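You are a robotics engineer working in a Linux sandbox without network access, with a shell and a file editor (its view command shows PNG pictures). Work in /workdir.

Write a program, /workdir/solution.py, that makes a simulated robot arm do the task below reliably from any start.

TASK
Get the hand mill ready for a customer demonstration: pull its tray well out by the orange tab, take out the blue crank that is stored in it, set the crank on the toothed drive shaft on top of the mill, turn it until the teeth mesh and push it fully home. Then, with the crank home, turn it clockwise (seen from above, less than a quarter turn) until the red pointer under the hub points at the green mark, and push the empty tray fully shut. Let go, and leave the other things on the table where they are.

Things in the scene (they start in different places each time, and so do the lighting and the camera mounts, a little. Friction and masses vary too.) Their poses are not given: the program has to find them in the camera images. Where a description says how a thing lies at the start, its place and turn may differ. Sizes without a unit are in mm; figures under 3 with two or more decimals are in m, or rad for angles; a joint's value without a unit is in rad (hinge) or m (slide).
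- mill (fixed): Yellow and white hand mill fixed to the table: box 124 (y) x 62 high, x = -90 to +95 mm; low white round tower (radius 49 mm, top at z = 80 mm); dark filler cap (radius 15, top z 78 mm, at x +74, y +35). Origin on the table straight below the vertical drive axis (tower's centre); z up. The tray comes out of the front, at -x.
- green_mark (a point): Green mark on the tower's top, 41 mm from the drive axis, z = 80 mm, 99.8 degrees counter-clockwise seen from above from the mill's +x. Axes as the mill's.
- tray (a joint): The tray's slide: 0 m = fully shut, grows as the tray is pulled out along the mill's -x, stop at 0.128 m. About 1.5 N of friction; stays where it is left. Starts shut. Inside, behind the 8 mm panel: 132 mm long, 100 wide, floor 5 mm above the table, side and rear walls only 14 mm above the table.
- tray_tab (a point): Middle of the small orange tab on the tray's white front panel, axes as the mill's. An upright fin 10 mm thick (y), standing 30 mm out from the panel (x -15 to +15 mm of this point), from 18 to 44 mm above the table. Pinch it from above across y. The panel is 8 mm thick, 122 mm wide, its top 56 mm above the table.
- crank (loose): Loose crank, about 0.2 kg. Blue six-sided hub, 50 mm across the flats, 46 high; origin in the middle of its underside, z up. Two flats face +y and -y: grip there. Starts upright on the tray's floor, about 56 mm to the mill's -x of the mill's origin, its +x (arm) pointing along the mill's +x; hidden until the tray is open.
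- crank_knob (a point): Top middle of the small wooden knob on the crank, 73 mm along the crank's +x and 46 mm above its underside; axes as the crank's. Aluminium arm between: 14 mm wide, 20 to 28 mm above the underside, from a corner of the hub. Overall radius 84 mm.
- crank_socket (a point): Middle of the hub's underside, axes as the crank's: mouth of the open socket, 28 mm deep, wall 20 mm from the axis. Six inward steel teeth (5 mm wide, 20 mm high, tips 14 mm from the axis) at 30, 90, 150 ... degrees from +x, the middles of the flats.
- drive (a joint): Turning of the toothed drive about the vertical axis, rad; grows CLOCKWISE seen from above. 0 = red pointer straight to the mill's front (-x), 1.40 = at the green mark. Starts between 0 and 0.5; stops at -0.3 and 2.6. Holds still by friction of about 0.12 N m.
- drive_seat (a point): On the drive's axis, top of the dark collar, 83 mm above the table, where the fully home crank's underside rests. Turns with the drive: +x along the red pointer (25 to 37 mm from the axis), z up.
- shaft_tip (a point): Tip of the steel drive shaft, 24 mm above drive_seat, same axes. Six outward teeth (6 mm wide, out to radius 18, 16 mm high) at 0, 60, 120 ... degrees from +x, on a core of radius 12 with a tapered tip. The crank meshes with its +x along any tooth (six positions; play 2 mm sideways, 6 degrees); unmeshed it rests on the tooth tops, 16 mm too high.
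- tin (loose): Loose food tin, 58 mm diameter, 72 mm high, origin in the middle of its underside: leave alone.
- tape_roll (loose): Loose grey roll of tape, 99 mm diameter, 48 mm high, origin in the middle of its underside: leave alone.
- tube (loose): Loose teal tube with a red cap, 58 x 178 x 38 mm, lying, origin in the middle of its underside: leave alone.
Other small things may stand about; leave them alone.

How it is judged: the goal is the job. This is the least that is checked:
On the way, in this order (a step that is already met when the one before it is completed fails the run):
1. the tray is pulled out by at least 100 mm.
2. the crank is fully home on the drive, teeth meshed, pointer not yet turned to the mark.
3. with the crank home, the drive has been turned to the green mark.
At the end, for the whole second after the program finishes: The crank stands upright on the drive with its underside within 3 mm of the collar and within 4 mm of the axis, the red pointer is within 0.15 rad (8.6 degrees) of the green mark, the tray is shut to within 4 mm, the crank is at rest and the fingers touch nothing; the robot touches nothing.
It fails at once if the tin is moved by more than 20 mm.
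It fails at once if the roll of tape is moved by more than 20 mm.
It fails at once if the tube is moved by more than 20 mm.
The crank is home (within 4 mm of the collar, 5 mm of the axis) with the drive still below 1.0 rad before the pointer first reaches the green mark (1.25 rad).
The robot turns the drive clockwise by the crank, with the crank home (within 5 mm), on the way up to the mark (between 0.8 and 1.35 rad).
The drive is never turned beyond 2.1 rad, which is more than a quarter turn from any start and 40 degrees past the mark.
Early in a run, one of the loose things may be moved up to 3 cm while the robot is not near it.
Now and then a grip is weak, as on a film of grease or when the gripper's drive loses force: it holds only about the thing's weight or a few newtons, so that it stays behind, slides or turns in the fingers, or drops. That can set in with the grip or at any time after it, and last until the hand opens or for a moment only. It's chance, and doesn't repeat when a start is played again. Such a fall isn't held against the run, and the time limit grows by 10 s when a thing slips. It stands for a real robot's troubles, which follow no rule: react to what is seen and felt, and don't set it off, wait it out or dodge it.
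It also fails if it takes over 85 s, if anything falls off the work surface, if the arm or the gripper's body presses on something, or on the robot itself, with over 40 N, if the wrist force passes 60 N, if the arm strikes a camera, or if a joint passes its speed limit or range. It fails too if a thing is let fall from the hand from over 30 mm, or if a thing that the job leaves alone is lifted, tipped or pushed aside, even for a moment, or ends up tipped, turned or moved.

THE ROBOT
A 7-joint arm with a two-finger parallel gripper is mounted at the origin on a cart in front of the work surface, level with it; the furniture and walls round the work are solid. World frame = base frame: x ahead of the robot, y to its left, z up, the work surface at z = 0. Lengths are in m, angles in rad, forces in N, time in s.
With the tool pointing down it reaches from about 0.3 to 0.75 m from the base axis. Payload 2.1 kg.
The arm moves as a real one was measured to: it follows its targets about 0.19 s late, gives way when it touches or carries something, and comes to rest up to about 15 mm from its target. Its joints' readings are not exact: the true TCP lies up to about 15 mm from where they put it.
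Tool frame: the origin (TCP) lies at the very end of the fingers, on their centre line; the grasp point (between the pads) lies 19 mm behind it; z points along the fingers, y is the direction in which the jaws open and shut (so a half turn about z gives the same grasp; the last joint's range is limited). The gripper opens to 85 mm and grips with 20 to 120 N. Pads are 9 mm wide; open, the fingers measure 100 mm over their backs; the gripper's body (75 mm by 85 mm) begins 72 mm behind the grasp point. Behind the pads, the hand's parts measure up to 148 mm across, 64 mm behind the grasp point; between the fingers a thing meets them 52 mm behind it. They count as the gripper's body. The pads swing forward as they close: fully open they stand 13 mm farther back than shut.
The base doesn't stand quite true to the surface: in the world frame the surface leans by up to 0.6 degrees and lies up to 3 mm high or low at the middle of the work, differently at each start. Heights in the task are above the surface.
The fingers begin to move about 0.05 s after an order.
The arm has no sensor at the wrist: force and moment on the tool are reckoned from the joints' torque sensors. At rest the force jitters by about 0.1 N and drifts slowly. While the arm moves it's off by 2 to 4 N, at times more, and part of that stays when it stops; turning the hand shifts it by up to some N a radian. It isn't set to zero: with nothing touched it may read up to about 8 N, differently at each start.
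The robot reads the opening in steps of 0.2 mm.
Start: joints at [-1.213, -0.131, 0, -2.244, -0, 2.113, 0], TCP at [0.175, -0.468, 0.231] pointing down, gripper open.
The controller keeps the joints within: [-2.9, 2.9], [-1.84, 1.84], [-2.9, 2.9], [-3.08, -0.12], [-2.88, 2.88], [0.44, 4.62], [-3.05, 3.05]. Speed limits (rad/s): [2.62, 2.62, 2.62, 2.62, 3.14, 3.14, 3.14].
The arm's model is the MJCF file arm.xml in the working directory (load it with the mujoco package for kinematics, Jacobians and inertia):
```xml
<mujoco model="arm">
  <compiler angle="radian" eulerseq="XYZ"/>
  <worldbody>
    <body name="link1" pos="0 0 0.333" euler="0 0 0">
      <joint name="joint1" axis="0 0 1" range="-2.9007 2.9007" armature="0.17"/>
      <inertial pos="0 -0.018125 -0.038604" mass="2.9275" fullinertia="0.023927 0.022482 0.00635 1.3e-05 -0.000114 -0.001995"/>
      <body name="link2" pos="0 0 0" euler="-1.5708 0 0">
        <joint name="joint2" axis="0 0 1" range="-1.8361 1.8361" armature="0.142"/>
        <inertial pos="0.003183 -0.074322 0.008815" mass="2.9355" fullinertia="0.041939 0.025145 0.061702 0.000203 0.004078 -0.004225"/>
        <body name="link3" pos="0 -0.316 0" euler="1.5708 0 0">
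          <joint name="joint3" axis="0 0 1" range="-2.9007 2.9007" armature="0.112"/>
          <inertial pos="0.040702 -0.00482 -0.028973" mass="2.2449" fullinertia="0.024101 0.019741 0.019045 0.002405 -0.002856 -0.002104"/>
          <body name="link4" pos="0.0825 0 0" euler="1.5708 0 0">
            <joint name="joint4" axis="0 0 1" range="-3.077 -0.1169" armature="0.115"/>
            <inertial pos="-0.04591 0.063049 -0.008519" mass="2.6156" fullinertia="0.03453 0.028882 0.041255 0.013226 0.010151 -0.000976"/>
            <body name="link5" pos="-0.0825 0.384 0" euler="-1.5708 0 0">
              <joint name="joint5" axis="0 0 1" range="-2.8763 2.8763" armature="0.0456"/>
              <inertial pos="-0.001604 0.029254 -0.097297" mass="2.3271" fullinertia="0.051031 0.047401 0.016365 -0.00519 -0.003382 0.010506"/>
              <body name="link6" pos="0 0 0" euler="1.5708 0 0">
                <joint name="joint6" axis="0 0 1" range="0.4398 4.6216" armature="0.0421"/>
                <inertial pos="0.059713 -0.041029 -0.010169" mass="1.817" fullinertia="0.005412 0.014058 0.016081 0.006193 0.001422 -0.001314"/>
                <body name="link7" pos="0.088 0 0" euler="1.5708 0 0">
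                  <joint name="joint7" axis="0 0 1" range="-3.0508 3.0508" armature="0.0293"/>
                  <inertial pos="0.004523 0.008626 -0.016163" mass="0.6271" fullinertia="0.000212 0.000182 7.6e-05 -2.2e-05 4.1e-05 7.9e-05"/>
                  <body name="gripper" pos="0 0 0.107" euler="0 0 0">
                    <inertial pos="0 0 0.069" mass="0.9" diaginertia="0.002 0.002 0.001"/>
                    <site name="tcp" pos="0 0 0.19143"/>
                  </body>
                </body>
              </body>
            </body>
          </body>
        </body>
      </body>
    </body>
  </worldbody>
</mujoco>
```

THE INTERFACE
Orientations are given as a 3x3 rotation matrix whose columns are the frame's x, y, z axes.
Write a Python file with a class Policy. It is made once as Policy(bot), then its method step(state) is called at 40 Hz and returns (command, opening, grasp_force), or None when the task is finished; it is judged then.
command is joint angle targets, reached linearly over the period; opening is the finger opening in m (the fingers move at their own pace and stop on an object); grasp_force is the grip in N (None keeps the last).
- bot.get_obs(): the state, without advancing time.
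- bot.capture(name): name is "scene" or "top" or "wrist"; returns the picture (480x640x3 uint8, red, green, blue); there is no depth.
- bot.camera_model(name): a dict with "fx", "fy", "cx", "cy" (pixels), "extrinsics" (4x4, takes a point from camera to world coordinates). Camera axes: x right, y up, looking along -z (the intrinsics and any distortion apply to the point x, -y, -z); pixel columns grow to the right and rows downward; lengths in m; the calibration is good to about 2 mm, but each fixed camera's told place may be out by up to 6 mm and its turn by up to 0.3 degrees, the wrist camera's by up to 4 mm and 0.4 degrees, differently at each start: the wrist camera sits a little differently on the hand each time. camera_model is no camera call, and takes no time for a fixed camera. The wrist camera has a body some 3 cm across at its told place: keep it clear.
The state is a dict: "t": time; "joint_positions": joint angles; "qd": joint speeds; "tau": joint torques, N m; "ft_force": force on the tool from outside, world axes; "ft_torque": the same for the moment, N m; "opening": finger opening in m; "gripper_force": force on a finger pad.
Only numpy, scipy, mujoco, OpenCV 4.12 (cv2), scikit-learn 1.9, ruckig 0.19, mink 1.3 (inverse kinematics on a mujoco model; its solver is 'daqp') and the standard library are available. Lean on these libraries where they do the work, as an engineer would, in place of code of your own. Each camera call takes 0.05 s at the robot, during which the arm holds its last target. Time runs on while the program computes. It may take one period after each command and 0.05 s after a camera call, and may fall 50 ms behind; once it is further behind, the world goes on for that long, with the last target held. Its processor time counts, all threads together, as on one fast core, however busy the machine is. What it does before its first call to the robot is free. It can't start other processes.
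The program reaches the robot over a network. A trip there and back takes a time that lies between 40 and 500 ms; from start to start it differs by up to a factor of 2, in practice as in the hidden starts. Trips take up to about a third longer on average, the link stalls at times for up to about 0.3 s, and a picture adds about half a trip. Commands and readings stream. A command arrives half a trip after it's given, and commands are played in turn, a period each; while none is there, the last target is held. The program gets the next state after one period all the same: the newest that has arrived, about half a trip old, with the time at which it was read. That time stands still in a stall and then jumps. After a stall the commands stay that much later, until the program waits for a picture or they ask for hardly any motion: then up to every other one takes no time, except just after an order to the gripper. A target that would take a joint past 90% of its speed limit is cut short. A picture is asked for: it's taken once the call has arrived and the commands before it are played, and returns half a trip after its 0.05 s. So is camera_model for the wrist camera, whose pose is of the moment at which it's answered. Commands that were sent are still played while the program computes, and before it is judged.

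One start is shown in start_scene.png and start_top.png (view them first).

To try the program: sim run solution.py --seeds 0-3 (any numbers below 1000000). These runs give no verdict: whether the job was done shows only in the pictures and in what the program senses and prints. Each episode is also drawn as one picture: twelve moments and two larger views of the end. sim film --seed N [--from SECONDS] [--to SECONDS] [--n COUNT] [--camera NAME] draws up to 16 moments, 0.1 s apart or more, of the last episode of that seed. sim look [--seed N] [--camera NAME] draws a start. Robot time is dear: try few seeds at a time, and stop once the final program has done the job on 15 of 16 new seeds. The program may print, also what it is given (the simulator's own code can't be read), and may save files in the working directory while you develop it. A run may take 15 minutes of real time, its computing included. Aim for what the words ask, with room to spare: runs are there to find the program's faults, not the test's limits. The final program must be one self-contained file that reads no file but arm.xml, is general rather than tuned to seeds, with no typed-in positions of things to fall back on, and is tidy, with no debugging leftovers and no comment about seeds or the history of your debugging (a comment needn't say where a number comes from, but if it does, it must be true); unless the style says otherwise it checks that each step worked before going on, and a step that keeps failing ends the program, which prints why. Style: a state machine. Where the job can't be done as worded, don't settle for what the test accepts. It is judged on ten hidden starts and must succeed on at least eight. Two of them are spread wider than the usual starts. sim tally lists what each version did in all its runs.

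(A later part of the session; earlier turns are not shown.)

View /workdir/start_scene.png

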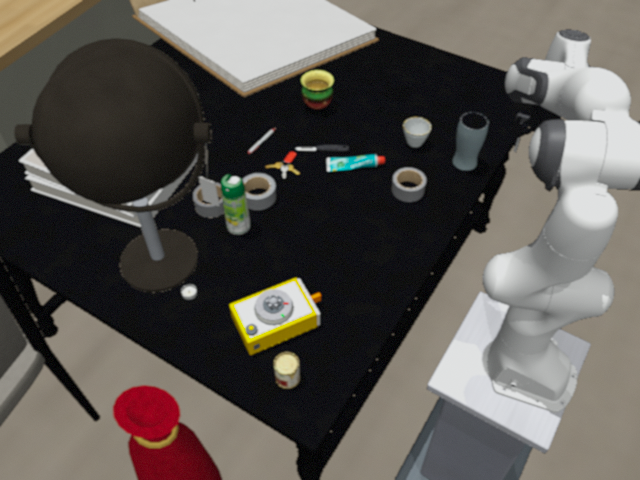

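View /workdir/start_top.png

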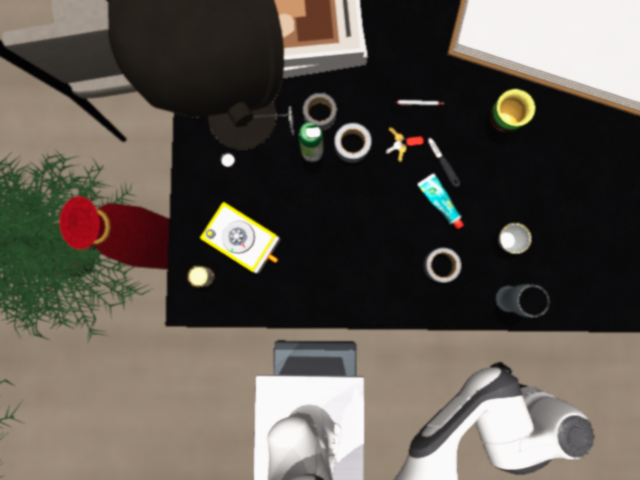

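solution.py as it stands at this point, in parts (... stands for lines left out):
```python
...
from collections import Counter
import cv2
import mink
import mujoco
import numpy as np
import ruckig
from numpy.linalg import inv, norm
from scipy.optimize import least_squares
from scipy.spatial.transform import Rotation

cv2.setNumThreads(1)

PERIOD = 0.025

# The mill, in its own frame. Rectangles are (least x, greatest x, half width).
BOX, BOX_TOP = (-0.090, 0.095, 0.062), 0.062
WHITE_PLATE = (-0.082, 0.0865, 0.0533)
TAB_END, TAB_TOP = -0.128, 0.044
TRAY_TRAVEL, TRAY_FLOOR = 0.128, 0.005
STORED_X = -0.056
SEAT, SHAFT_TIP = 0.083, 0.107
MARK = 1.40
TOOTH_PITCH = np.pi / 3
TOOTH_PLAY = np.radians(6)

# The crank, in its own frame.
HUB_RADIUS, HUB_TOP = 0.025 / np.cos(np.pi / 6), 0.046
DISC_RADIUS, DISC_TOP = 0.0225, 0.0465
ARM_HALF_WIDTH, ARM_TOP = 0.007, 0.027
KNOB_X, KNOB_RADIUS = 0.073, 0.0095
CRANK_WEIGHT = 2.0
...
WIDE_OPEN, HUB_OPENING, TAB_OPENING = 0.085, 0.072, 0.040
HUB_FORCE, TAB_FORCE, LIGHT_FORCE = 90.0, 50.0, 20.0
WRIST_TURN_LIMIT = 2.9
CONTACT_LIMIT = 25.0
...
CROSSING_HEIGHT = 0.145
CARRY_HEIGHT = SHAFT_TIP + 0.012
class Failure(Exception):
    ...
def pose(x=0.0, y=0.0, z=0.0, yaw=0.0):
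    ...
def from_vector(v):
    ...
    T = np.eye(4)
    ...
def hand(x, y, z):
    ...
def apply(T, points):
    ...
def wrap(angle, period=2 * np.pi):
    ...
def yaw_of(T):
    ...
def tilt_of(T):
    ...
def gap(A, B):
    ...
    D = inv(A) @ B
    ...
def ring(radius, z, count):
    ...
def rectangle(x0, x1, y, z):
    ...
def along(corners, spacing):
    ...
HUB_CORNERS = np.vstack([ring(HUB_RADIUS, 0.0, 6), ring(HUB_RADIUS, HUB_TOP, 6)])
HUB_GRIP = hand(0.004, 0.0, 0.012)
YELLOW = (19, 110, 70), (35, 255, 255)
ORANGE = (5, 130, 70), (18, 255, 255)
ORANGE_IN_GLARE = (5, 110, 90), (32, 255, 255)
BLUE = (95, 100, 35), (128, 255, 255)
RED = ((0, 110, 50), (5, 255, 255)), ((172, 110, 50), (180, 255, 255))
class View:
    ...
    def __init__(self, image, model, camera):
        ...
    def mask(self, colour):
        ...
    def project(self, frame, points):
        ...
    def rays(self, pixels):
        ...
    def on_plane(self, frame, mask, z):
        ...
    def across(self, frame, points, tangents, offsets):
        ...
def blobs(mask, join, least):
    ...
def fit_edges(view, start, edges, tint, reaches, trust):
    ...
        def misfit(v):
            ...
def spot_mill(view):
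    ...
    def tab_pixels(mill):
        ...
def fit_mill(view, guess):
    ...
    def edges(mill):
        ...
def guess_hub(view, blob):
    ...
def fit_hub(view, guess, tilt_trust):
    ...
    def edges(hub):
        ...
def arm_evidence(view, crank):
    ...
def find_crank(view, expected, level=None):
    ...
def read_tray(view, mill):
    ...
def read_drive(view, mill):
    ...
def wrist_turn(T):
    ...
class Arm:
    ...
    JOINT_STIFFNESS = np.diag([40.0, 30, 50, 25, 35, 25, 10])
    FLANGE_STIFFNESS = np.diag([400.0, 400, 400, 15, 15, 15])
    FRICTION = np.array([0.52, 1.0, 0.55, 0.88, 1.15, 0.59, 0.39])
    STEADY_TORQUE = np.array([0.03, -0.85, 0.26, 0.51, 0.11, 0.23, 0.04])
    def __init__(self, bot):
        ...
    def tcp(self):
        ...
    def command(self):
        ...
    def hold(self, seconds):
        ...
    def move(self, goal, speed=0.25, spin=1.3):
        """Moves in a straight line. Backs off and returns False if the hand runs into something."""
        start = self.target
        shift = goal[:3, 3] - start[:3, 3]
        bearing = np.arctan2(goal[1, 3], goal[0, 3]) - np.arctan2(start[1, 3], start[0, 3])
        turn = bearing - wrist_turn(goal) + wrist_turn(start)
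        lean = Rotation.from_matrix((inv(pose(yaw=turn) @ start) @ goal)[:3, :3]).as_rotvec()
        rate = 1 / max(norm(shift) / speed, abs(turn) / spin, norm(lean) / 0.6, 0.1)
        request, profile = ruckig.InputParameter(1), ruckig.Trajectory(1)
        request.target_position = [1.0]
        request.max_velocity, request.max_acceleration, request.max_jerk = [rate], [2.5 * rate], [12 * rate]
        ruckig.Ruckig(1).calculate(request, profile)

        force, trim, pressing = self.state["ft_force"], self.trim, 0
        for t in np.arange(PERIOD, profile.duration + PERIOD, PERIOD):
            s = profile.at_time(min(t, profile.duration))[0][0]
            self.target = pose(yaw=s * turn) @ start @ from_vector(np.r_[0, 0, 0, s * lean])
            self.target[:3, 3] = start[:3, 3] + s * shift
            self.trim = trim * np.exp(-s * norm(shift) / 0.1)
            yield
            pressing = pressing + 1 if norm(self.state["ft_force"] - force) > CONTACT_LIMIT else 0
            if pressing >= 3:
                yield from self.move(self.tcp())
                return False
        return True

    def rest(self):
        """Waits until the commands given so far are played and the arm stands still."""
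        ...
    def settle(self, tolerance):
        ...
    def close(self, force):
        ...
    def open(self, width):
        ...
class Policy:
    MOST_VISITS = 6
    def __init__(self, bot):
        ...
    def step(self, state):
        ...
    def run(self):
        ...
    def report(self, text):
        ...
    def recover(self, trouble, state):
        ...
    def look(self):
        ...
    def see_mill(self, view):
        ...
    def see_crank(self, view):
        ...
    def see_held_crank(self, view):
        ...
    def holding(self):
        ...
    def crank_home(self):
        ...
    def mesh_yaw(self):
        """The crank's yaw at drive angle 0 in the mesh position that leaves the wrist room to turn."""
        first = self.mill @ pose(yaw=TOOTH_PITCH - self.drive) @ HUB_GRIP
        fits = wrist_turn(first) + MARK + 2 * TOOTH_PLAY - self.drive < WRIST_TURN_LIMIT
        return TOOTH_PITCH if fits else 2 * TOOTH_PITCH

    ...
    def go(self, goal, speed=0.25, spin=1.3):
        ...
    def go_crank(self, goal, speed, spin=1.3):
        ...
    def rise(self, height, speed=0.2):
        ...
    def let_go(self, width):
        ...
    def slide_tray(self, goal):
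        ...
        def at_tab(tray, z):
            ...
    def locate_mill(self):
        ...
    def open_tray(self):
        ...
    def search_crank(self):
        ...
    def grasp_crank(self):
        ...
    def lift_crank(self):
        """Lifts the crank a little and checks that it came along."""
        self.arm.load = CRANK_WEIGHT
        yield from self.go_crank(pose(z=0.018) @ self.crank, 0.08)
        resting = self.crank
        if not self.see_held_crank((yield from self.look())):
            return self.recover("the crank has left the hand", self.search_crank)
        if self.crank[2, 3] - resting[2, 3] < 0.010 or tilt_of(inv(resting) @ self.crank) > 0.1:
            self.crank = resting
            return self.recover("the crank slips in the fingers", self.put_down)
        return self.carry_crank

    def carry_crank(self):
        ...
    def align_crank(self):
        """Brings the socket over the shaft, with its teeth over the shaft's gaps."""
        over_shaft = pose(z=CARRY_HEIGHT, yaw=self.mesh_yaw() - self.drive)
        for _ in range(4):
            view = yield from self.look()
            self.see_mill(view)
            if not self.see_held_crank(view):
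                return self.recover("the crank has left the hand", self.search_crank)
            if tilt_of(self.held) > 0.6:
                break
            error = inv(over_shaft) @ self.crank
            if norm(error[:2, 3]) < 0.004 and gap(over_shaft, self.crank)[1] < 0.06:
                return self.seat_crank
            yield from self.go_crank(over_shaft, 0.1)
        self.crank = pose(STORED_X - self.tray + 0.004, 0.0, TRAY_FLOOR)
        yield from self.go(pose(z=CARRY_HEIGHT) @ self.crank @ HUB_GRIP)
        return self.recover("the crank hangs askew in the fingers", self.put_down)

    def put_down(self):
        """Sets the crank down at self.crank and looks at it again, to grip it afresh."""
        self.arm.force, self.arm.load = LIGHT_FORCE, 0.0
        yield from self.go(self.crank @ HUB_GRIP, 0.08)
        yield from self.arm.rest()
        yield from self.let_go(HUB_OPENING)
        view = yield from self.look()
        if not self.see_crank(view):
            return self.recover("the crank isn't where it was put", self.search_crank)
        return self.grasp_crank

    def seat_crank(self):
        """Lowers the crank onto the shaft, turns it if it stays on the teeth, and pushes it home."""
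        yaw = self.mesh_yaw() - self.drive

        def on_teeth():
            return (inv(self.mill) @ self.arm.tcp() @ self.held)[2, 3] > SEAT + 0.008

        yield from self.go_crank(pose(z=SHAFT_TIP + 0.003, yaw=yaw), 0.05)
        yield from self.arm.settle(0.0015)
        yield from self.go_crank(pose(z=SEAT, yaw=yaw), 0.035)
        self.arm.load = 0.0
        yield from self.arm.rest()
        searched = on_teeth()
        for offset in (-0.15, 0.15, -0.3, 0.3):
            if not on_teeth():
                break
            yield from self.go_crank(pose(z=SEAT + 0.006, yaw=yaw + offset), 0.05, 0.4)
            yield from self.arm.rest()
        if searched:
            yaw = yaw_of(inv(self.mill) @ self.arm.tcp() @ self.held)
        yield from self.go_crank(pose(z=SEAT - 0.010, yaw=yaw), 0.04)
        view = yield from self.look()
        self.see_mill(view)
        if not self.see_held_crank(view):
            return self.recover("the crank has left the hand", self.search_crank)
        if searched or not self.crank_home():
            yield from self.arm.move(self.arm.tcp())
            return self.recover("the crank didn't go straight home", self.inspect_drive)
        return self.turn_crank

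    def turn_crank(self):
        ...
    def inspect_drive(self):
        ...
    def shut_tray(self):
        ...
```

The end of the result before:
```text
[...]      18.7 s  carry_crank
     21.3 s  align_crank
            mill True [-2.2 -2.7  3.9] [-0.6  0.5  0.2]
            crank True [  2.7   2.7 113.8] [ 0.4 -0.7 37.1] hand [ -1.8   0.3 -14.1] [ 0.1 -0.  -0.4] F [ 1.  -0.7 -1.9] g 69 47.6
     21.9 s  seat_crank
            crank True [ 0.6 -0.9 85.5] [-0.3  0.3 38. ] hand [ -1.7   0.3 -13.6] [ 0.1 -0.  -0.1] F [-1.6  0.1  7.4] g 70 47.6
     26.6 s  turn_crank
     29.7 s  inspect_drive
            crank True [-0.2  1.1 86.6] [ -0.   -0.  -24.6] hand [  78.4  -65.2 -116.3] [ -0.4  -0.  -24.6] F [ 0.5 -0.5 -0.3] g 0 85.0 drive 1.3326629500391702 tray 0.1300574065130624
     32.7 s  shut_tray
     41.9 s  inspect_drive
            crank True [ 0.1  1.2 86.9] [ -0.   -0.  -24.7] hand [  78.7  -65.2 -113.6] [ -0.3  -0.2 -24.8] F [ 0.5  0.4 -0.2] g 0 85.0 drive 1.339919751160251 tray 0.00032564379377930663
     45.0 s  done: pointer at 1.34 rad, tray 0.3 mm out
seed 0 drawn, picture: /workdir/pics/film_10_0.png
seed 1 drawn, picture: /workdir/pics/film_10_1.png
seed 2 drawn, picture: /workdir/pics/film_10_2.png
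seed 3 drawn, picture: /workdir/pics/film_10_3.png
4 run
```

```bash
cd /workdir; ls data; python - <<'E'
import pickle,numpy as np,cv2,glob
I=[]
for f in sorted(glob.glob('data/r_*')):
    log,pics=pickle.load(open(f,'rb'))
    p=[p for p in pics if p[0]=='inspect_drive'][-1];I.append(cv2.resize(p[1][60:330,250:490,::-1],None,fx=4,fy=4,interpolation=cv2.INTER_CUBIC))
cv2.imwrite('m.png',np.vstack([np.hstack(I[:2]),np.hstack(I[2:4])]))
E
```

View /workdir/m.png

```text
p0.pkl
p1_0.577.pkl
p1_0.697.pkl
p2.pkl
p3.pkl
r_533_81.pkl
r_538_181.pkl
r_576_193.pkl
r_657_85.pkl
tops
```

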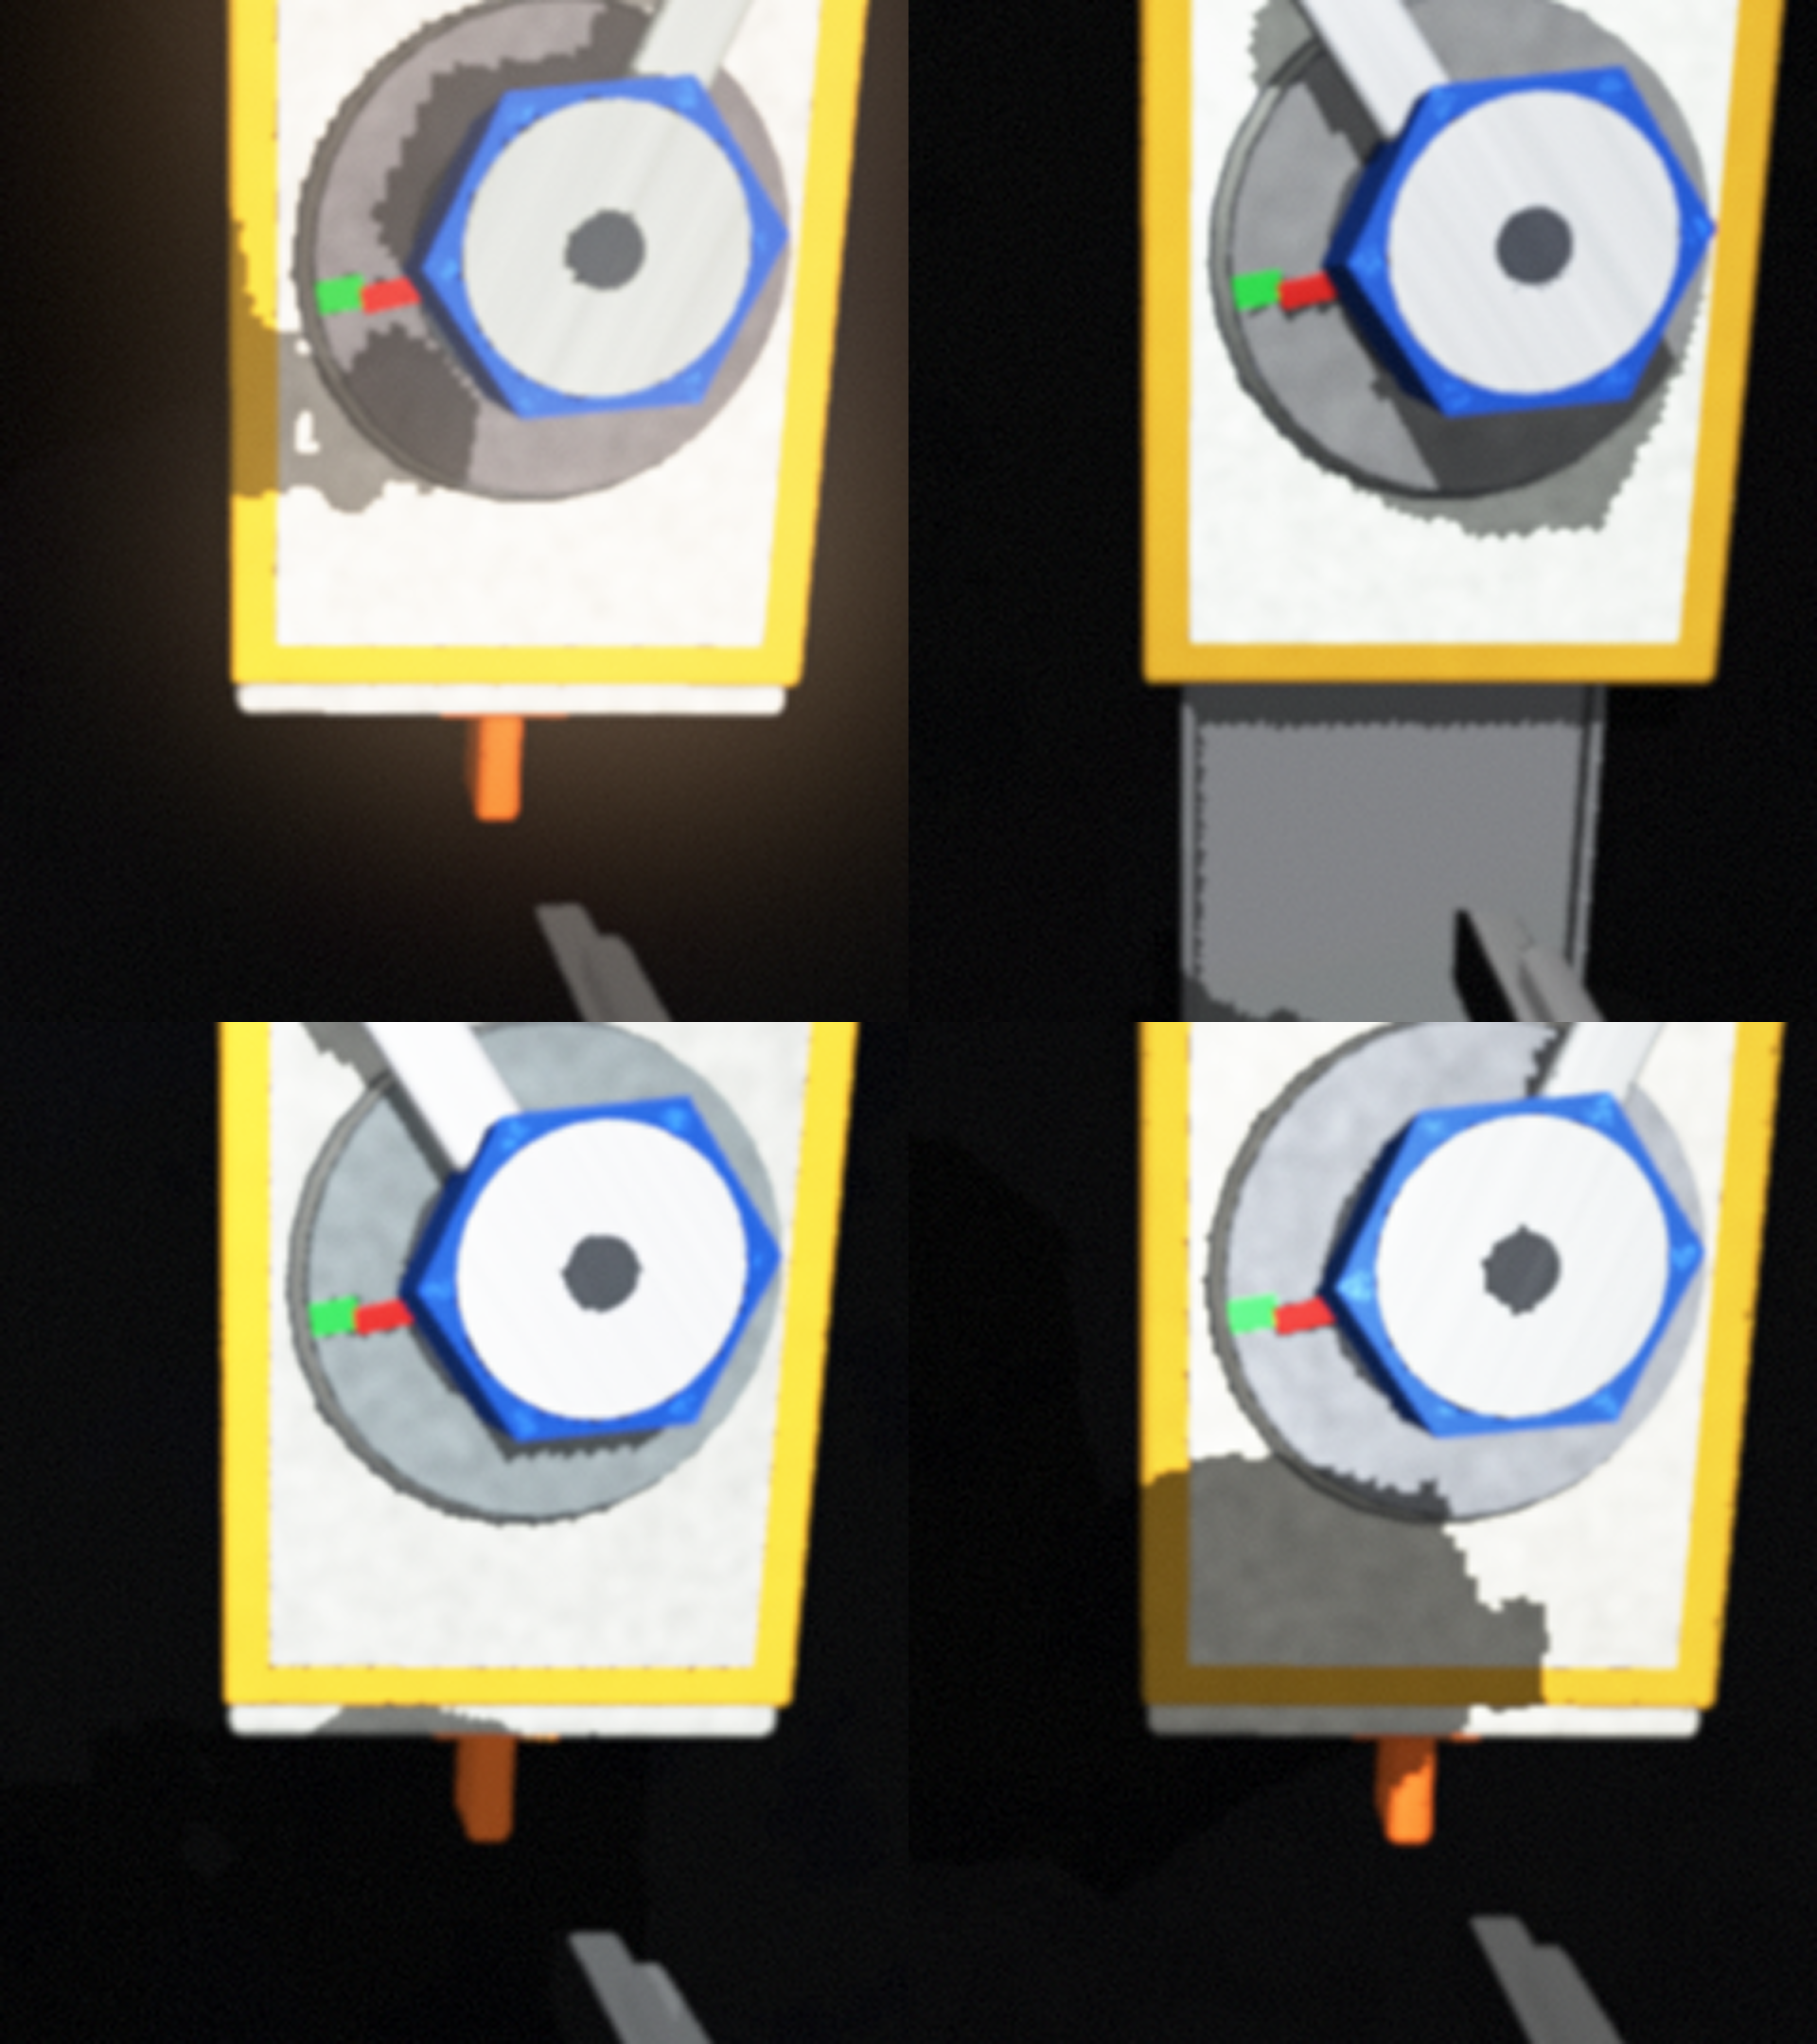

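```bash
cd /workdir; cat > dev/cal.py <<'E'
import sys,pickle,glob;sys.path.insert(0,'.')
import solution as S
from solution import *
np.set_printoptions(precision=2,suppress=True,linewidth=170)
P=[]
for f in sorted(glob.glob('data/r_*'))[:4]:
    pics=pickle.load(open(f,'rb'))[1][:8];P+=[(p,View(p[1],p[2],p[3]),pics[min(i+1,len(pics)-1)][4]) for i,p in enumerate(pics)]
# edge residuals per side, back-projected
out={}
for p,v,M in P:
    if p[0] not in('locate_mill','inspect_drive','align_crank'): continue
    m=fit_mill(v,M)
    for nm,c in (('o',rectangle(*BOX,BOX_TOP)),('i',rectangle(*WHITE_PLATE,BOX_TOP)[::-1])):
        pts,tg=along(c,.004);off=np.arange(-3,3.1,.125);px,n,l=v.across(m,pts,tg,off)
        for g,L in (('lin',l),('gam',np.sqrt(l))):
            a=np.nan_to_num(np.maximum(np.minimum(L[...,0],L[...,1])-L[...,2],0));d=a[:,:-1]-a[:,1:];ok=d.sum(1)>.1;e=(d*(off[1:]-.0625)).sum(1)/np.maximum(d.sum(1),1e-6)
            for t in np.unique(tg.round(),axis=0):
                s=ok&(tg@t>.9)
                if s.sum()>12: out.setdefault((g,nm,int(t[0]),int(t[1])),[]).append(np.median(e[s]))
for k in sorted(out): print(k,round(np.mean(out[k]),2),round(np.std(out[k]),2),len(out[k]))
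for inset,plate in ((0,(-.082,.0865,.0533)),(.0004,(-.0815,.086,.053)),(.0006,(-.081,.086,.0527)),(.0008,(-.081,.0855,.0525))):
    S.BOX=(-.09+inset,.095-inset,.062-inset);S.WHITE_PLATE=plate;R={}
    for p,v,M in P:
        m=fit_mill(v,M)
        if m is None: continue
        c=find_crank(v,np.eye(4),m);t=read_tray(v,m)
        if p[0] in('open_tray','seat_crank','inspect_drive'): R.setdefault(p[0],[]).append([*(inv(m)@c)[:3,3]*1e3,(t or 0)*1e3%128 if (t or 0)>.128 else ((t or 0)*1e3 if (t or 0)<.05 else t*1e3-128)])
    print(inset,{k:np.mean(v,0) for k,v in R.items()})
E
python dev/cal.py
```

```text
('gam', 'i', -1, 0) -0.25 0.13 15
('gam', 'i', 0, -1) 0.05 0.53 15
('gam', 'i', 0, 1) 0.2 0.3 17
('gam', 'i', 1, 0) 0.15 0.36 19
('gam', 'o', -1, 0) 0.97 0.32 19
('gam', 'o', 0, -1) 0.34 0.36 19
('gam', 'o', 0, 1) 0.47 0.97 12
('gam', 'o', 1, 0) 0.5 0.14 16
('lin', 'i', -1, 0) 0.07 0.16 15
('lin', 'i', 0, -1) 0.32 0.47 15
('lin', 'i', 0, 1) 0.54 0.27 15
('lin', 'i', 1, 0) 0.48 0.38 19
('lin', 'o', -1, 0) 0.39 0.39 19
('lin', 'o', 0, -1) 0.31 0.24 18
('lin', 'o', 0, 1) -0.08 0.81 12
('lin', 'o', 1, 0) -0.1 0.14 15
0 {'open_tray': array([-186.6 ,    0.94,    9.46,    3.31]), 'seat_crank': array([-0.58, -0.16, 85.67,  0.  ]), 'inspect_drive': array([-0.36,  0.9 , 86.62,  0.88])}
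0.0004 {'open_tray': array([-186.02,    0.98,    7.88,    1.75]), 'seat_crank': array([-0.57, -0.66, 84.54,  0.  ]), 'inspect_drive': array([-0.32,  0.51, 84.92, -0.1 ])}
0.0006 {'open_tray': array([-185.49,    1.07,    6.94,    0.63]), 'seat_crank': array([-0.56, -0.98, 83.89,  0.  ]), 'inspect_drive': array([-0.12,  0.14, 84.25, -0.61])}
0.0008 {'open_tray': array([-185.46,    1.14,    6.1 ,    0.08]), 'seat_crank': array([-0.63, -1.23, 83.36,  0.  ]), 'inspect_drive': array([-0.29, -0.02, 83.04, -1.22])}
```

```bash
cd /workdir; python - <<'E'
s=open('solution.py').read()
def rep(a,b):
    global s
    assert s.count(a)==1,a
    s=s.replace(a,b)
rep('''# The mill, in its own frame. Rectangles are (least x, greatest x, half width).
BOX, BOX_TOP = (-0.090, 0.095, 0.062), 0.062
WHITE_PLATE = (-0.082, 0.0865, 0.0533)''','''# The mill, in its own frame. The edges of its yellow rim, as they show in the wrist camera, are
# rectangles given as (least x, greatest x, half width).
BOX, BOX_TOP = (-0.0895, 0.0945, 0.0615), 0.062
WHITE_PLATE = (-0.0813, 0.086, 0.0528)''')
rep("TOOTH_PLAY = np.radians(6)","BACKLASH = np.radians(9.7)  # the teeth's play to one side and the wrist's give under the load")
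s=s.replace("2 * TOOTH_PLAY","BACKLASH").replace("TOOTH_PLAY","BACKLASH")
rep('''        """Moves in a straight line. Backs off and returns False if the hand runs into something."""''',
'''        """Moves in a straight line; stops and returns False on a hard contact or if the load is lost."""''')
rep('''                yield from self.move(self.tcp())
                return False
''','''                yield from self.move(self.tcp())
                return False
            if self.load and self.state["opening"] < 0.03:
                self.load = 0.0
                return False
''')
rep("< 0.010 or tilt_of(inv(resting) @ self.crank) > 0.1:","< 0.011 or tilt_of(inv(resting) @ self.crank) > 0.06:")
rep('''        if not self.see_held_crank((yield from self.look())):
            return self.recover("the crank has left the hand", self.search_crank)
        if self.crank''','''        seen = self.see_held_crank((yield from self.look()))
        if not self.holding():
            return self.recover("the crank has left the hand", self.search_crank)
        if not seen or self.crank''')
a=s.index("        for _ in range(4):\n            view = yield from self.look()");b=s.index("    def put_down")
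s=s[:a]+'''        for _ in range(3):
            view = yield from self.look()
            self.see_mill(view)
            if not self.see_held_crank(view) or tilt_of(self.held) > 0.6:
                break
            distance, angle = gap(over_shaft, self.crank)
            if distance < 0.01 and angle < 0.06:
                return self.seat_crank
            yield from self.go_crank(over_shaft, 0.1)
        if not self.holding():
            return self.recover("the crank has dropped", self.search_crank)
        return self.recover("the crank hangs askew in the fingers", self.return_crank)

    def return_crank(self):
        """Takes the crank back over the tray, high enough for a hanging arm to clear the shaft."""
        height = SHAFT_TIP + 0.07
        self.crank = pose(STORED_X - self.tray + 0.005, 0.0, TRAY_FLOOR)
        yield from self.rise(height)
        if self.holding():
            yield from self.go(hand(self.crank[0, 3], 0.0, height))
        if not self.holding():
            return self.recover("the crank has dropped", self.search_crank)
        return self.put_down

'''+s[b:]
rep('''        self.arm.load = 0.0
        yield from self.arm.rest()
        searched = on_teeth()''','''        self.arm.load = 0.0
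        yield from self.arm.rest()
        if not self.holding():
            return self.recover("the crank has left the hand", self.inspect_drive)
        searched = on_teeth()''')
rep('''        if not self.see_held_crank(view):
            return self.recover("the crank has left the hand", self.search_crank)
        if searched or not self.crank_home():''','''        if searched or not (self.see_held_crank(view) and self.crank_home()):''')
open('solution.py','w').write(s)
E
cat > dev/brief.py <<'E'
import sys,re
for l in sys.stdin:
    l=l.rstrip()
    if 'drawn, picture' in l: continue
    if re.search(r'mill True',l): continue
    m=re.match(r'\s+([\d.]+) s  (\w+)$',l)
    if m: print(f'{m[1]}:{m[2]}',end=' ');continue
    l=re.sub(r'(\d\.\d{4})\d+',r'\1',l)
    if 'printed:' not in l: print(re.sub(r' +',' ',l))
E
cat solution.py dev/wrap.py > dev/run.py; for s in 101 108 127 112; do sim run dev/run.py --seeds $s | python dev/brief.py; done; sim run dev/run.py --seeds 4-7 | python dev/brief.py
```

```text
seed 101: ran (47.74 s, 0.2 s of it while the program computed)
 peaks (forces smoothed over 0.04 s; joint_speed as a share of its limit): {'wrist_N': 7.53, 'joint_speed': 0.38}
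0.1:locate_mill  id 691_124 trip 0.0917
3.5:open_tray  crank True [-185.9 4.7 10.1] [-0. 0. -1.3] hand [ -21.2 6.9 -123.1] [ 0. -0. -1.3] F [ 2.8 -2.4 -0.9] g 0 85.0
14.2:grasp_crank 17.5:lift_crank  crank True [-184.5 4.9 25.9] [-0.5 0.3 -0.9] hand [ -2.8 -0.3 -15.8] [-0.4 0.3 0.4] F [ 2. -2.8 -2.2] g 95 46.9
19.1:carry_crank 21.7:align_crank  crank True [ 1.7 4.3 116.1] [ 0.3 -0.1 31.5] hand [ -2.9 -0.2 -16.1] [-0.2 0.4 0.7] F [ 0.4 -3.1 -2.6] g 95 46.9
22.4:seat_crank  crank True [-0.7 -0.3 83.8] [-0.4 0.1 31. ] hand [ -3. -0.2 -16.1] [-0.3 0.5 0.5] F [ 0.3 -2.9 4.4] g 96 46.9
27.1:turn_crank 30.2:inspect_drive  crank True [ 0.1 0.5 85.1] [ -0. 0. -29.1] hand [ 78.4 -65.6 -117. ] [ -0.7 -0.1 -29.1] F [ 2.8 -2. -0.6] g 0 85.0 drive 1.4150 tray 0.1289
33.9:shut_tray 43.2:inspect_drive  crank True [-0.3 0.7 85.2] [ -0. -0. -28.8] hand [ 76.3 -66.9 -114.4] [ -0.3 -0. -29. ] F [ 1.3 -2.6 0.3] g 0 85.0 drive 1.4065 tray -0.0003
 46.3 s done: pointer at 1.41 rad, tray -0.4 mm out
1 run
seed 108: ran (66.38 s, 0.28 s of it while the program computed)
 peaks (forces smoothed over 0.04 s; joint_speed as a share of its limit): {'wrist_N': 13.13, 'joint_speed': 0.41}
0.1:locate_mill  id 672_145 trip 0.0917
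3.6:open_tray  crank True [-186.2 -5.6 6.9] [-0. -0. 2.6] hand [ -22.2 -5.2 -125.9] [-0. -0. 2.5] F [ 1.8 1.1 -1.8] g 0 85.0
14.2:grasp_crank 17.6:lift_crank  crank True [-184.1 -4.2 24.8] [-0.1 0. 2.6] hand [ -1.4 0.7 -13.4] [-0.1 0. 0.1] F [ 1.8 0.9 -4.3] g 94 47.2
19.2:carry_crank 21.8:align_crank  crank True [ 1.3 4.1 116.5] [-0.1 -0.1 46.9] hand [ -1.4 0.5 -13.7] [-0.3 0. -0.1] F [ 1.4 0.9 -5.2] g 93 47.2
22.5:seat_crank  crank True [ 0.3 -0.9 84.1] [-0.2 0.3 46.9] hand [ -1.4 0.6 -13.6] [-0.3 0.1 -0.1] F [0.3 2.2 3.3] g 94 47.2
27.3:turn_crank 30.8:inspect_drive  crank True [-3.5 -5.7 86.2] [ -9.9 1.8 -28.9] hand [ 75.8 -72.2 -115.2] [-10.6 1.8 -28.9] F [ 1.5 -0.1 -3.3] g 0 85.0 drive 1.4005 tray 0.1280
 34.5 s the crank isn't home
34.5:grasp_crank 38.7:lift_crank  crank True [ 1.9 -0.2 104.4] [ -1.2 0.1 -24.9] hand [ 0.2 5.6 -11.6] [ 8.3 -0.1 3.9] F [ 1.5 0.7 -5.3] g 90 49.7
 40.3 s the crank slips in the fingers
40.3:put_down  crank True [ 3.1 1.4 86.8] [ -0. -0. -24.] hand [ -1.7 17.6 -57.3] [9.8 0.3 5. ] F [ 1.9 0.7 -2.5] g 0 72.0
43.7:grasp_crank 47.1:turn_crank 49.2:inspect_drive  crank True [-0.4 -4. 85.7] [ -5.1 -0.1 -12.1] hand [ 79.1 -71.9 -115. ] [ -6.5 -0.5 -12. ] F [ 2. 0.7 -2.1] g 0 85.0 drive 1.3819 tray 0.1284
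52.4:shut_tray 61.7:inspect_drive  crank True [ 2.2 -0.8 85.2] [ -1. -3.8 -10.9] hand [ 80.1 -67.5 -114. ] [ -0.8 -3.9 -11.1] F [ 2.4 0.9 -1.2] g 0 85.0 drive 1.3694 tray -0.0010
 64.9 s done: pointer at 1.37 rad, tray -1.0 mm out
1 run
seed 127: ran (54.43 s, 0.15 s of it while the program computed)
 peaks (forces smoothed over 0.04 s; joint_speed as a share of its limit): {'wrist_N': 10.08, 'joint_speed': 0.35}
0.1:locate_mill  id 673_122 trip 0.0583
3.3:open_tray  crank True [-185.9 0.7 7.8] [-0. 0. 1.9] hand [ -21.4 2.1 -123.3] [-0.1 -0. 1.7] F [ 0.4 1. -2.4] g 0 85.0
13.7:grasp_crank 16.9:lift_crank  crank True [-185.1 1.8 7.8] [-0.1 0.4 1.8] hand [ -2.4 1.8 -31.9] [ 0.3 0.2 -0.1] F [-1.3 1. -4.3] g 25 48.8
 18.4 s the crank slips in the fingers
18.4:put_down  crank True [-185.5 2.6 7.6] [-0. 0. 1.5] hand [ -2.3 3.6 -61.4] [ 0.1 -0.1 -0.3] F [-0.7 1.4 -2.8] g 0 72.0
21.5:grasp_crank 24.5:lift_crank  crank True [-185.3 3.7 25.9] [-0.4 0.6 1.7] hand [ -3.1 1.4 -13.1] [-0.1 0.4 0.1] F [ 0.2 1.4 -4. ] g 94 47.2
26.0:carry_crank 28.6:align_crank  crank True [ 3.3 1.6 116.1] [-0.2 -0.5 51.2] hand [ -3. 1.3 -13.1] [-0.2 0.5 0.1] F [-1.2 0.3 -4.5] g 93 47.2
29.2:seat_crank  crank True [ 0.6 -0.7 83.8] [-0.3 0.6 51.3] hand [ -3.2 1.4 -13.1] [-0.1 0.6 -0.1] F [-3. 0.2 3.9] g 94 47.2
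33.8:turn_crank 37.4:inspect_drive  crank True [-1.3 -0.3 85.1] [ -2. 1.3 -29.4] hand [ 77.9 -64.3 -117.2] [ -2.6 1.3 -29.3] F [-0.2 2.7 -2.3] g 0 85.0 drive 1.4123 tray 0.1277
40.9:shut_tray 50.0:inspect_drive  crank True [ 0. 0.7 84.7] [ -0. 0. -28.7] hand [ 76.3 -66.5 -115.3] [ -0.4 -0.1 -28.8] F [ 0.2 1.8 -0.7] g 0 85.0 drive 1.4129 tray 0.0005
 53.0 s done: pointer at 1.41 rad, tray 0.5 mm out
1 run
seed 112: ran (48.19 s, 0.15 s of it while the program computed)
 peaks (forces smoothed over 0.04 s; joint_speed as a share of its limit): {'wrist_N': 14.5, 'joint_speed': 0.55}
0.1:locate_mill  id 495_38 trip 0.0833
3.1:open_tray  crank True [-187.1 -0.1 7.8] [-0. 0. -1.9] hand [ -23.4 1.4 -125.7] [ 0.1 0.1 -1.8] F [ 2.2 -2.3 -2.2] g 0 85.0
13.8:grasp_crank 17.1:lift_crank  crank True [-183.9 -5.1 27.1] [-0.2 -0.1 -2.1] hand [ -4.2 -2. -14.6] [-0.1 0. -0.2] F [ 2. -1.8 -4.2] g 93 47.1
18.7:carry_crank 21.3:align_crank  crank True [ 0.2 1.4 117.2] [-0. -0.3 51. ] hand [ -4.2 -2.1 -14.9] [-0.2 0. -0.3] F [ 3. 0. -3.7] g 94 47.1
22.1:seat_crank  crank True [ 0.9 -0.6 84.1] [-0.2 0.3 51. ] hand [ -4.2 -2. -14.7] [-0.1 0.1 -0.3] F [0.6 0.3 5.6] g 95 47.1
26.8:turn_crank 30.5:inspect_drive  crank True [-0.2 0.7 85.2] [ -0. -0. -28.9] hand [ 76. -68. -117.5] [ -0.3 0.3 -29.1] F [ 2.4 0.1 -0.9] g 0 85.0 drive 1.4053 tray 0.1283
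34.2:shut_tray 43.6:inspect_drive  crank True [-0.3 0.5 84.9] [ -0. -0. -28.9] hand [ 76.9 -66.1 -116.4] [ -0.2 0. -29. ] F [ 1.1 -1.7 -0.8] g 0 85.0 drive 1.3982 tray -0.0001
 46.7 s done: pointer at 1.40 rad, tray -0.1 mm out
1 run
seed 4: ran (58.33 s, 0.27 s of it while the program computed)
 peaks (forces smoothed over 0.04 s; joint_speed as a share of its limit): {'wrist_N': 10.43, 'joint_speed': 0.41}
0.1:locate_mill  id 616_-22 trip 0.0667
3.0:open_tray  crank True [-184.7 -2.1 7.6] [-0. -0. -0.] hand [ -20.7 3.1 -126.6] [ 0. 0. -0.1] F [-2.4 1. 0.1] g 0 85.0
13.3:grasp_crank 16.6:lift_crank  crank True [-182.6 -1.7 26.3] [-0.3 0.1 0.2] hand [ -3.4 0.2 -13.3] [-0.1 0.1 0.2] F [-1.4 1.6 -2.1] g 94 47.4
18.1:carry_crank 20.7:align_crank  crank True [ 3.1 2.8 116.7] [ 0.1 -0.1 41. ] hand [ -3.4 0.2 -13.6] [-0. 0. -0.2] F [-3.3 -0.6 -1.6] g 93 47.4
21.3:seat_crank  crank True [ 0. -0.9 83.8] [-0.3 0.5 41.3] hand [ -3.5 0.2 -13.4] [ 0. 0.2 -0.2] F [-4.6 -0.3 6.7] g 94 47.4
25.9:turn_crank 29.2:inspect_drive  crank True [ 1.4 -3.3 84.3] [ -4.2 -2.8 -28.1] hand [ 79.1 -69.2 -118.6] [ -4.7 -2.6 -28.1] F [-2.8 1.6 -1.6] g 0 85.0 drive 1.4015 tray 0.1156
32.9:shut_tray 42.0:inspect_drive  crank True [-0. 0.1 84.6] [ -0. 0. -28.3] hand [ 76.4 -66.7 -116.1] [ -0.3 -0.1 -28.4] F [-2.6 0.1 -0.2] g 0 85.0 drive 1.3988 tray 0.0056
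45.7:shut_tray 53.2:inspect_drive  crank True [-0.1 0.3 84.6] [ -0. 0. -28.1] hand [ 76.3 -66.7 -115.9] [ -0.2 -0.1 -28.2] F [-1.1 -0.2 -1.1] g 0 85.0 drive 1.3977 tray 0.0007
 56.9 s done: pointer at 1.40 rad, tray 0.8 mm out
seed 5: ran (48.65 s, 0.14 s of it while the program computed)
 peaks (forces smoothed over 0.04 s; joint_speed as a share of its limit): {'wrist_N': 7.56, 'joint_speed': 0.43}
0.1:locate_mill  id 689_57 trip 0.0667
3.3:open_tray  crank True [-186.5 -1.7 8.8] [-0. -0. -3.4] hand [ -22. -1.7 -124. ] [-0. 0. -3.3] F [ 1.5 -2.8 -1.6] g 0 85.0
13.7:grasp_crank 17.0:lift_crank  crank True [-184.9 -1.9 25.3] [-0.5 -0.3 -3.2] hand [ -2.3 -1.1 -15.3] [-0.5 -0.3 0.2] F [ 1.4 -2.6 -3.4] g 93 47.1
18.5:carry_crank 21.1:align_crank  crank True [ 3.3 -1.4 116.8] [ 0.3 0.3 58. ] hand [ -2.4 -1. -15.5] [-0.4 -0.1 0.1] F [ 1.1 -2.3 -1.2] g 93 47.1
21.8:seat_crank  crank True [-1.3 1.3 84.3] [-0.5 0.2 57.9] hand [ -2.4 -1. -15.5] [-0.4 -0.1 0.2] F [-1.2 -2.7 4.5] g 94 47.1
26.9:turn_crank 30.6:inspect_drive  crank True [-0.2 0.9 85. ] [ -0. -0. -28.5] hand [ 79.1 -70.5 -115.6] [ -0.8 -0.2 -28.5] F [ 2.8 -1.7 0.5] g 0 85.0 drive 1.4084 tray None
34.3:shut_tray 43.5:inspect_drive  crank True [-0.2 0.8 84.6] [ -0. -0. -28.5] hand [ 75.6 -66.7 -115.1] [ -0.3 -0.4 -28.6] F [ 1.7 -2.2 -0.4] g 0 85.0 drive 1.4067 tray 0.0002
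 47.2 s done: pointer at 1.41 rad, tray 0.3 mm out
seed 6: ran (46.63 s, 0.15 s of it while the program computed)
 peaks (forces smoothed over 0.04 s; joint_speed as a share of its limit): {'wrist_N': 9.28, 'joint_speed': 0.44}
0.1:locate_mill  id 650_74 trip 0.0583
3.2:open_tray  crank True [-184.1 1.2 8.3] [-0. -0. -1.3] hand [ -19.4 3. -124.7] [-0. 0.1 -1.2] F [ 0.8 1. -0.9] g 0 85.0
13.4:grasp_crank 16.6:lift_crank  crank True [-181.5 1.5 26.1] [-0.1 -0.1 -1. ] hand [ -2.5 -1. -14. ] [-0.1 0. 0.3] F [ 0.6 2. -2.7] g 94 46.9
18.1:carry_crank 20.7:align_crank  crank True [ 1.7 3.5 116.9] [-0.1 -0.3 39.8] hand [ -2.4 -1.1 -14.1] [-0.2 -0.1 -0.1] F [-1. 1.4 -1.8] g 94 46.9
21.3:seat_crank  crank True [-0.5 -1.5 84.2] [ 0.1 0.3 40.4] hand [ -2.4 -1. -14. ] [-0.1 -0. 0.1] F [-3. 0.9 7.5] g 95 46.9
26.4:turn_crank 29.6:inspect_drive  crank True [-0.5 0.5 85.2] [ -0. 0. -28.7] hand [ 76.7 -67.5 -117. ] [ -0.6 0.2 -28.8] F [0.7 1.9 0.2] g 0 85.0 drive 1.3956 tray 0.1279
33.2:shut_tray 42.2:inspect_drive  crank True [-0.4 0.5 85.2] [ -0. -0. -28.6] hand [ 75.1 -65.6 -116.6] [ -0.2 -0.2 -28.8] F [1.3 1.5 0.8] g 0 85.0 drive 1.3999 tray 0.0004
 45.2 s done: pointer at 1.40 rad, tray 0.5 mm out
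seed 7: ran (48.06 s, 0.21 s of it while the program computed)
 peaks (forces smoothed over 0.04 s; joint_speed as a share of its limit): {'wrist_N': 11.55, 'joint_speed': 0.46}
0.1:locate_mill  id 584_233 trip 0.0583
3.4:open_tray  crank True [-186.3 4.3 6.5] [-0. 0. 2.] hand [ -21.6 4.5 -127.7] [-0.1 0. 2.1] F [ 0.8 -3.1 0.8] g 0 85.0
13.7:grasp_crank 16.9:lift_crank  crank True [-182.8 6.6 26.9] [-0.7 -0.1 2.3] hand [ -0.5 0.9 -12.2] [-0.7 -0. 0.3] F [ 0.1 -2.1 -2. ] g 93 47.2
18.4:carry_crank 21.5:align_crank  crank True [ 1.9 3.8 116.2] [ 0.6 -0.7 96.3] hand [ -0.3 0.9 -12.2] [-0.6 -0. 0.3] F [-0.1 -0.4 -1.9] g 93 47.2
22.1:seat_crank  crank True [-1.1 -1.1 84.1] [-0.4 -0.2 96.5] hand [ -0.3 0.9 -12.2] [-0.6 0. 0.5] F [-2.6 -1.5 9. ] g 94 47.2
27.6:turn_crank 30.8:inspect_drive  crank True [ 0.2 -0.2 87.1] [ 0. 0. 31.4] hand [ 79.8 -66.7 -115.5] [-1.2 -0.2 31. ] F [ 0.9 -2.9 0.7] g 0 85.0 drive 1.4152 tray 0.1287
34.4:shut_tray 43.4:inspect_drive  crank True [-0.3 0.4 85.4] [-0. 0. 31.9] hand [ 74.9 -65.5 -115.5] [ 0.6 -0.2 31.7] F [ 0.7 -3.1 -1.5] g 0 85.0 drive 1.3999 tray -0.0001
 46.6 s done: pointer at 1.40 rad, tray -0.2 mm out
4 run
```

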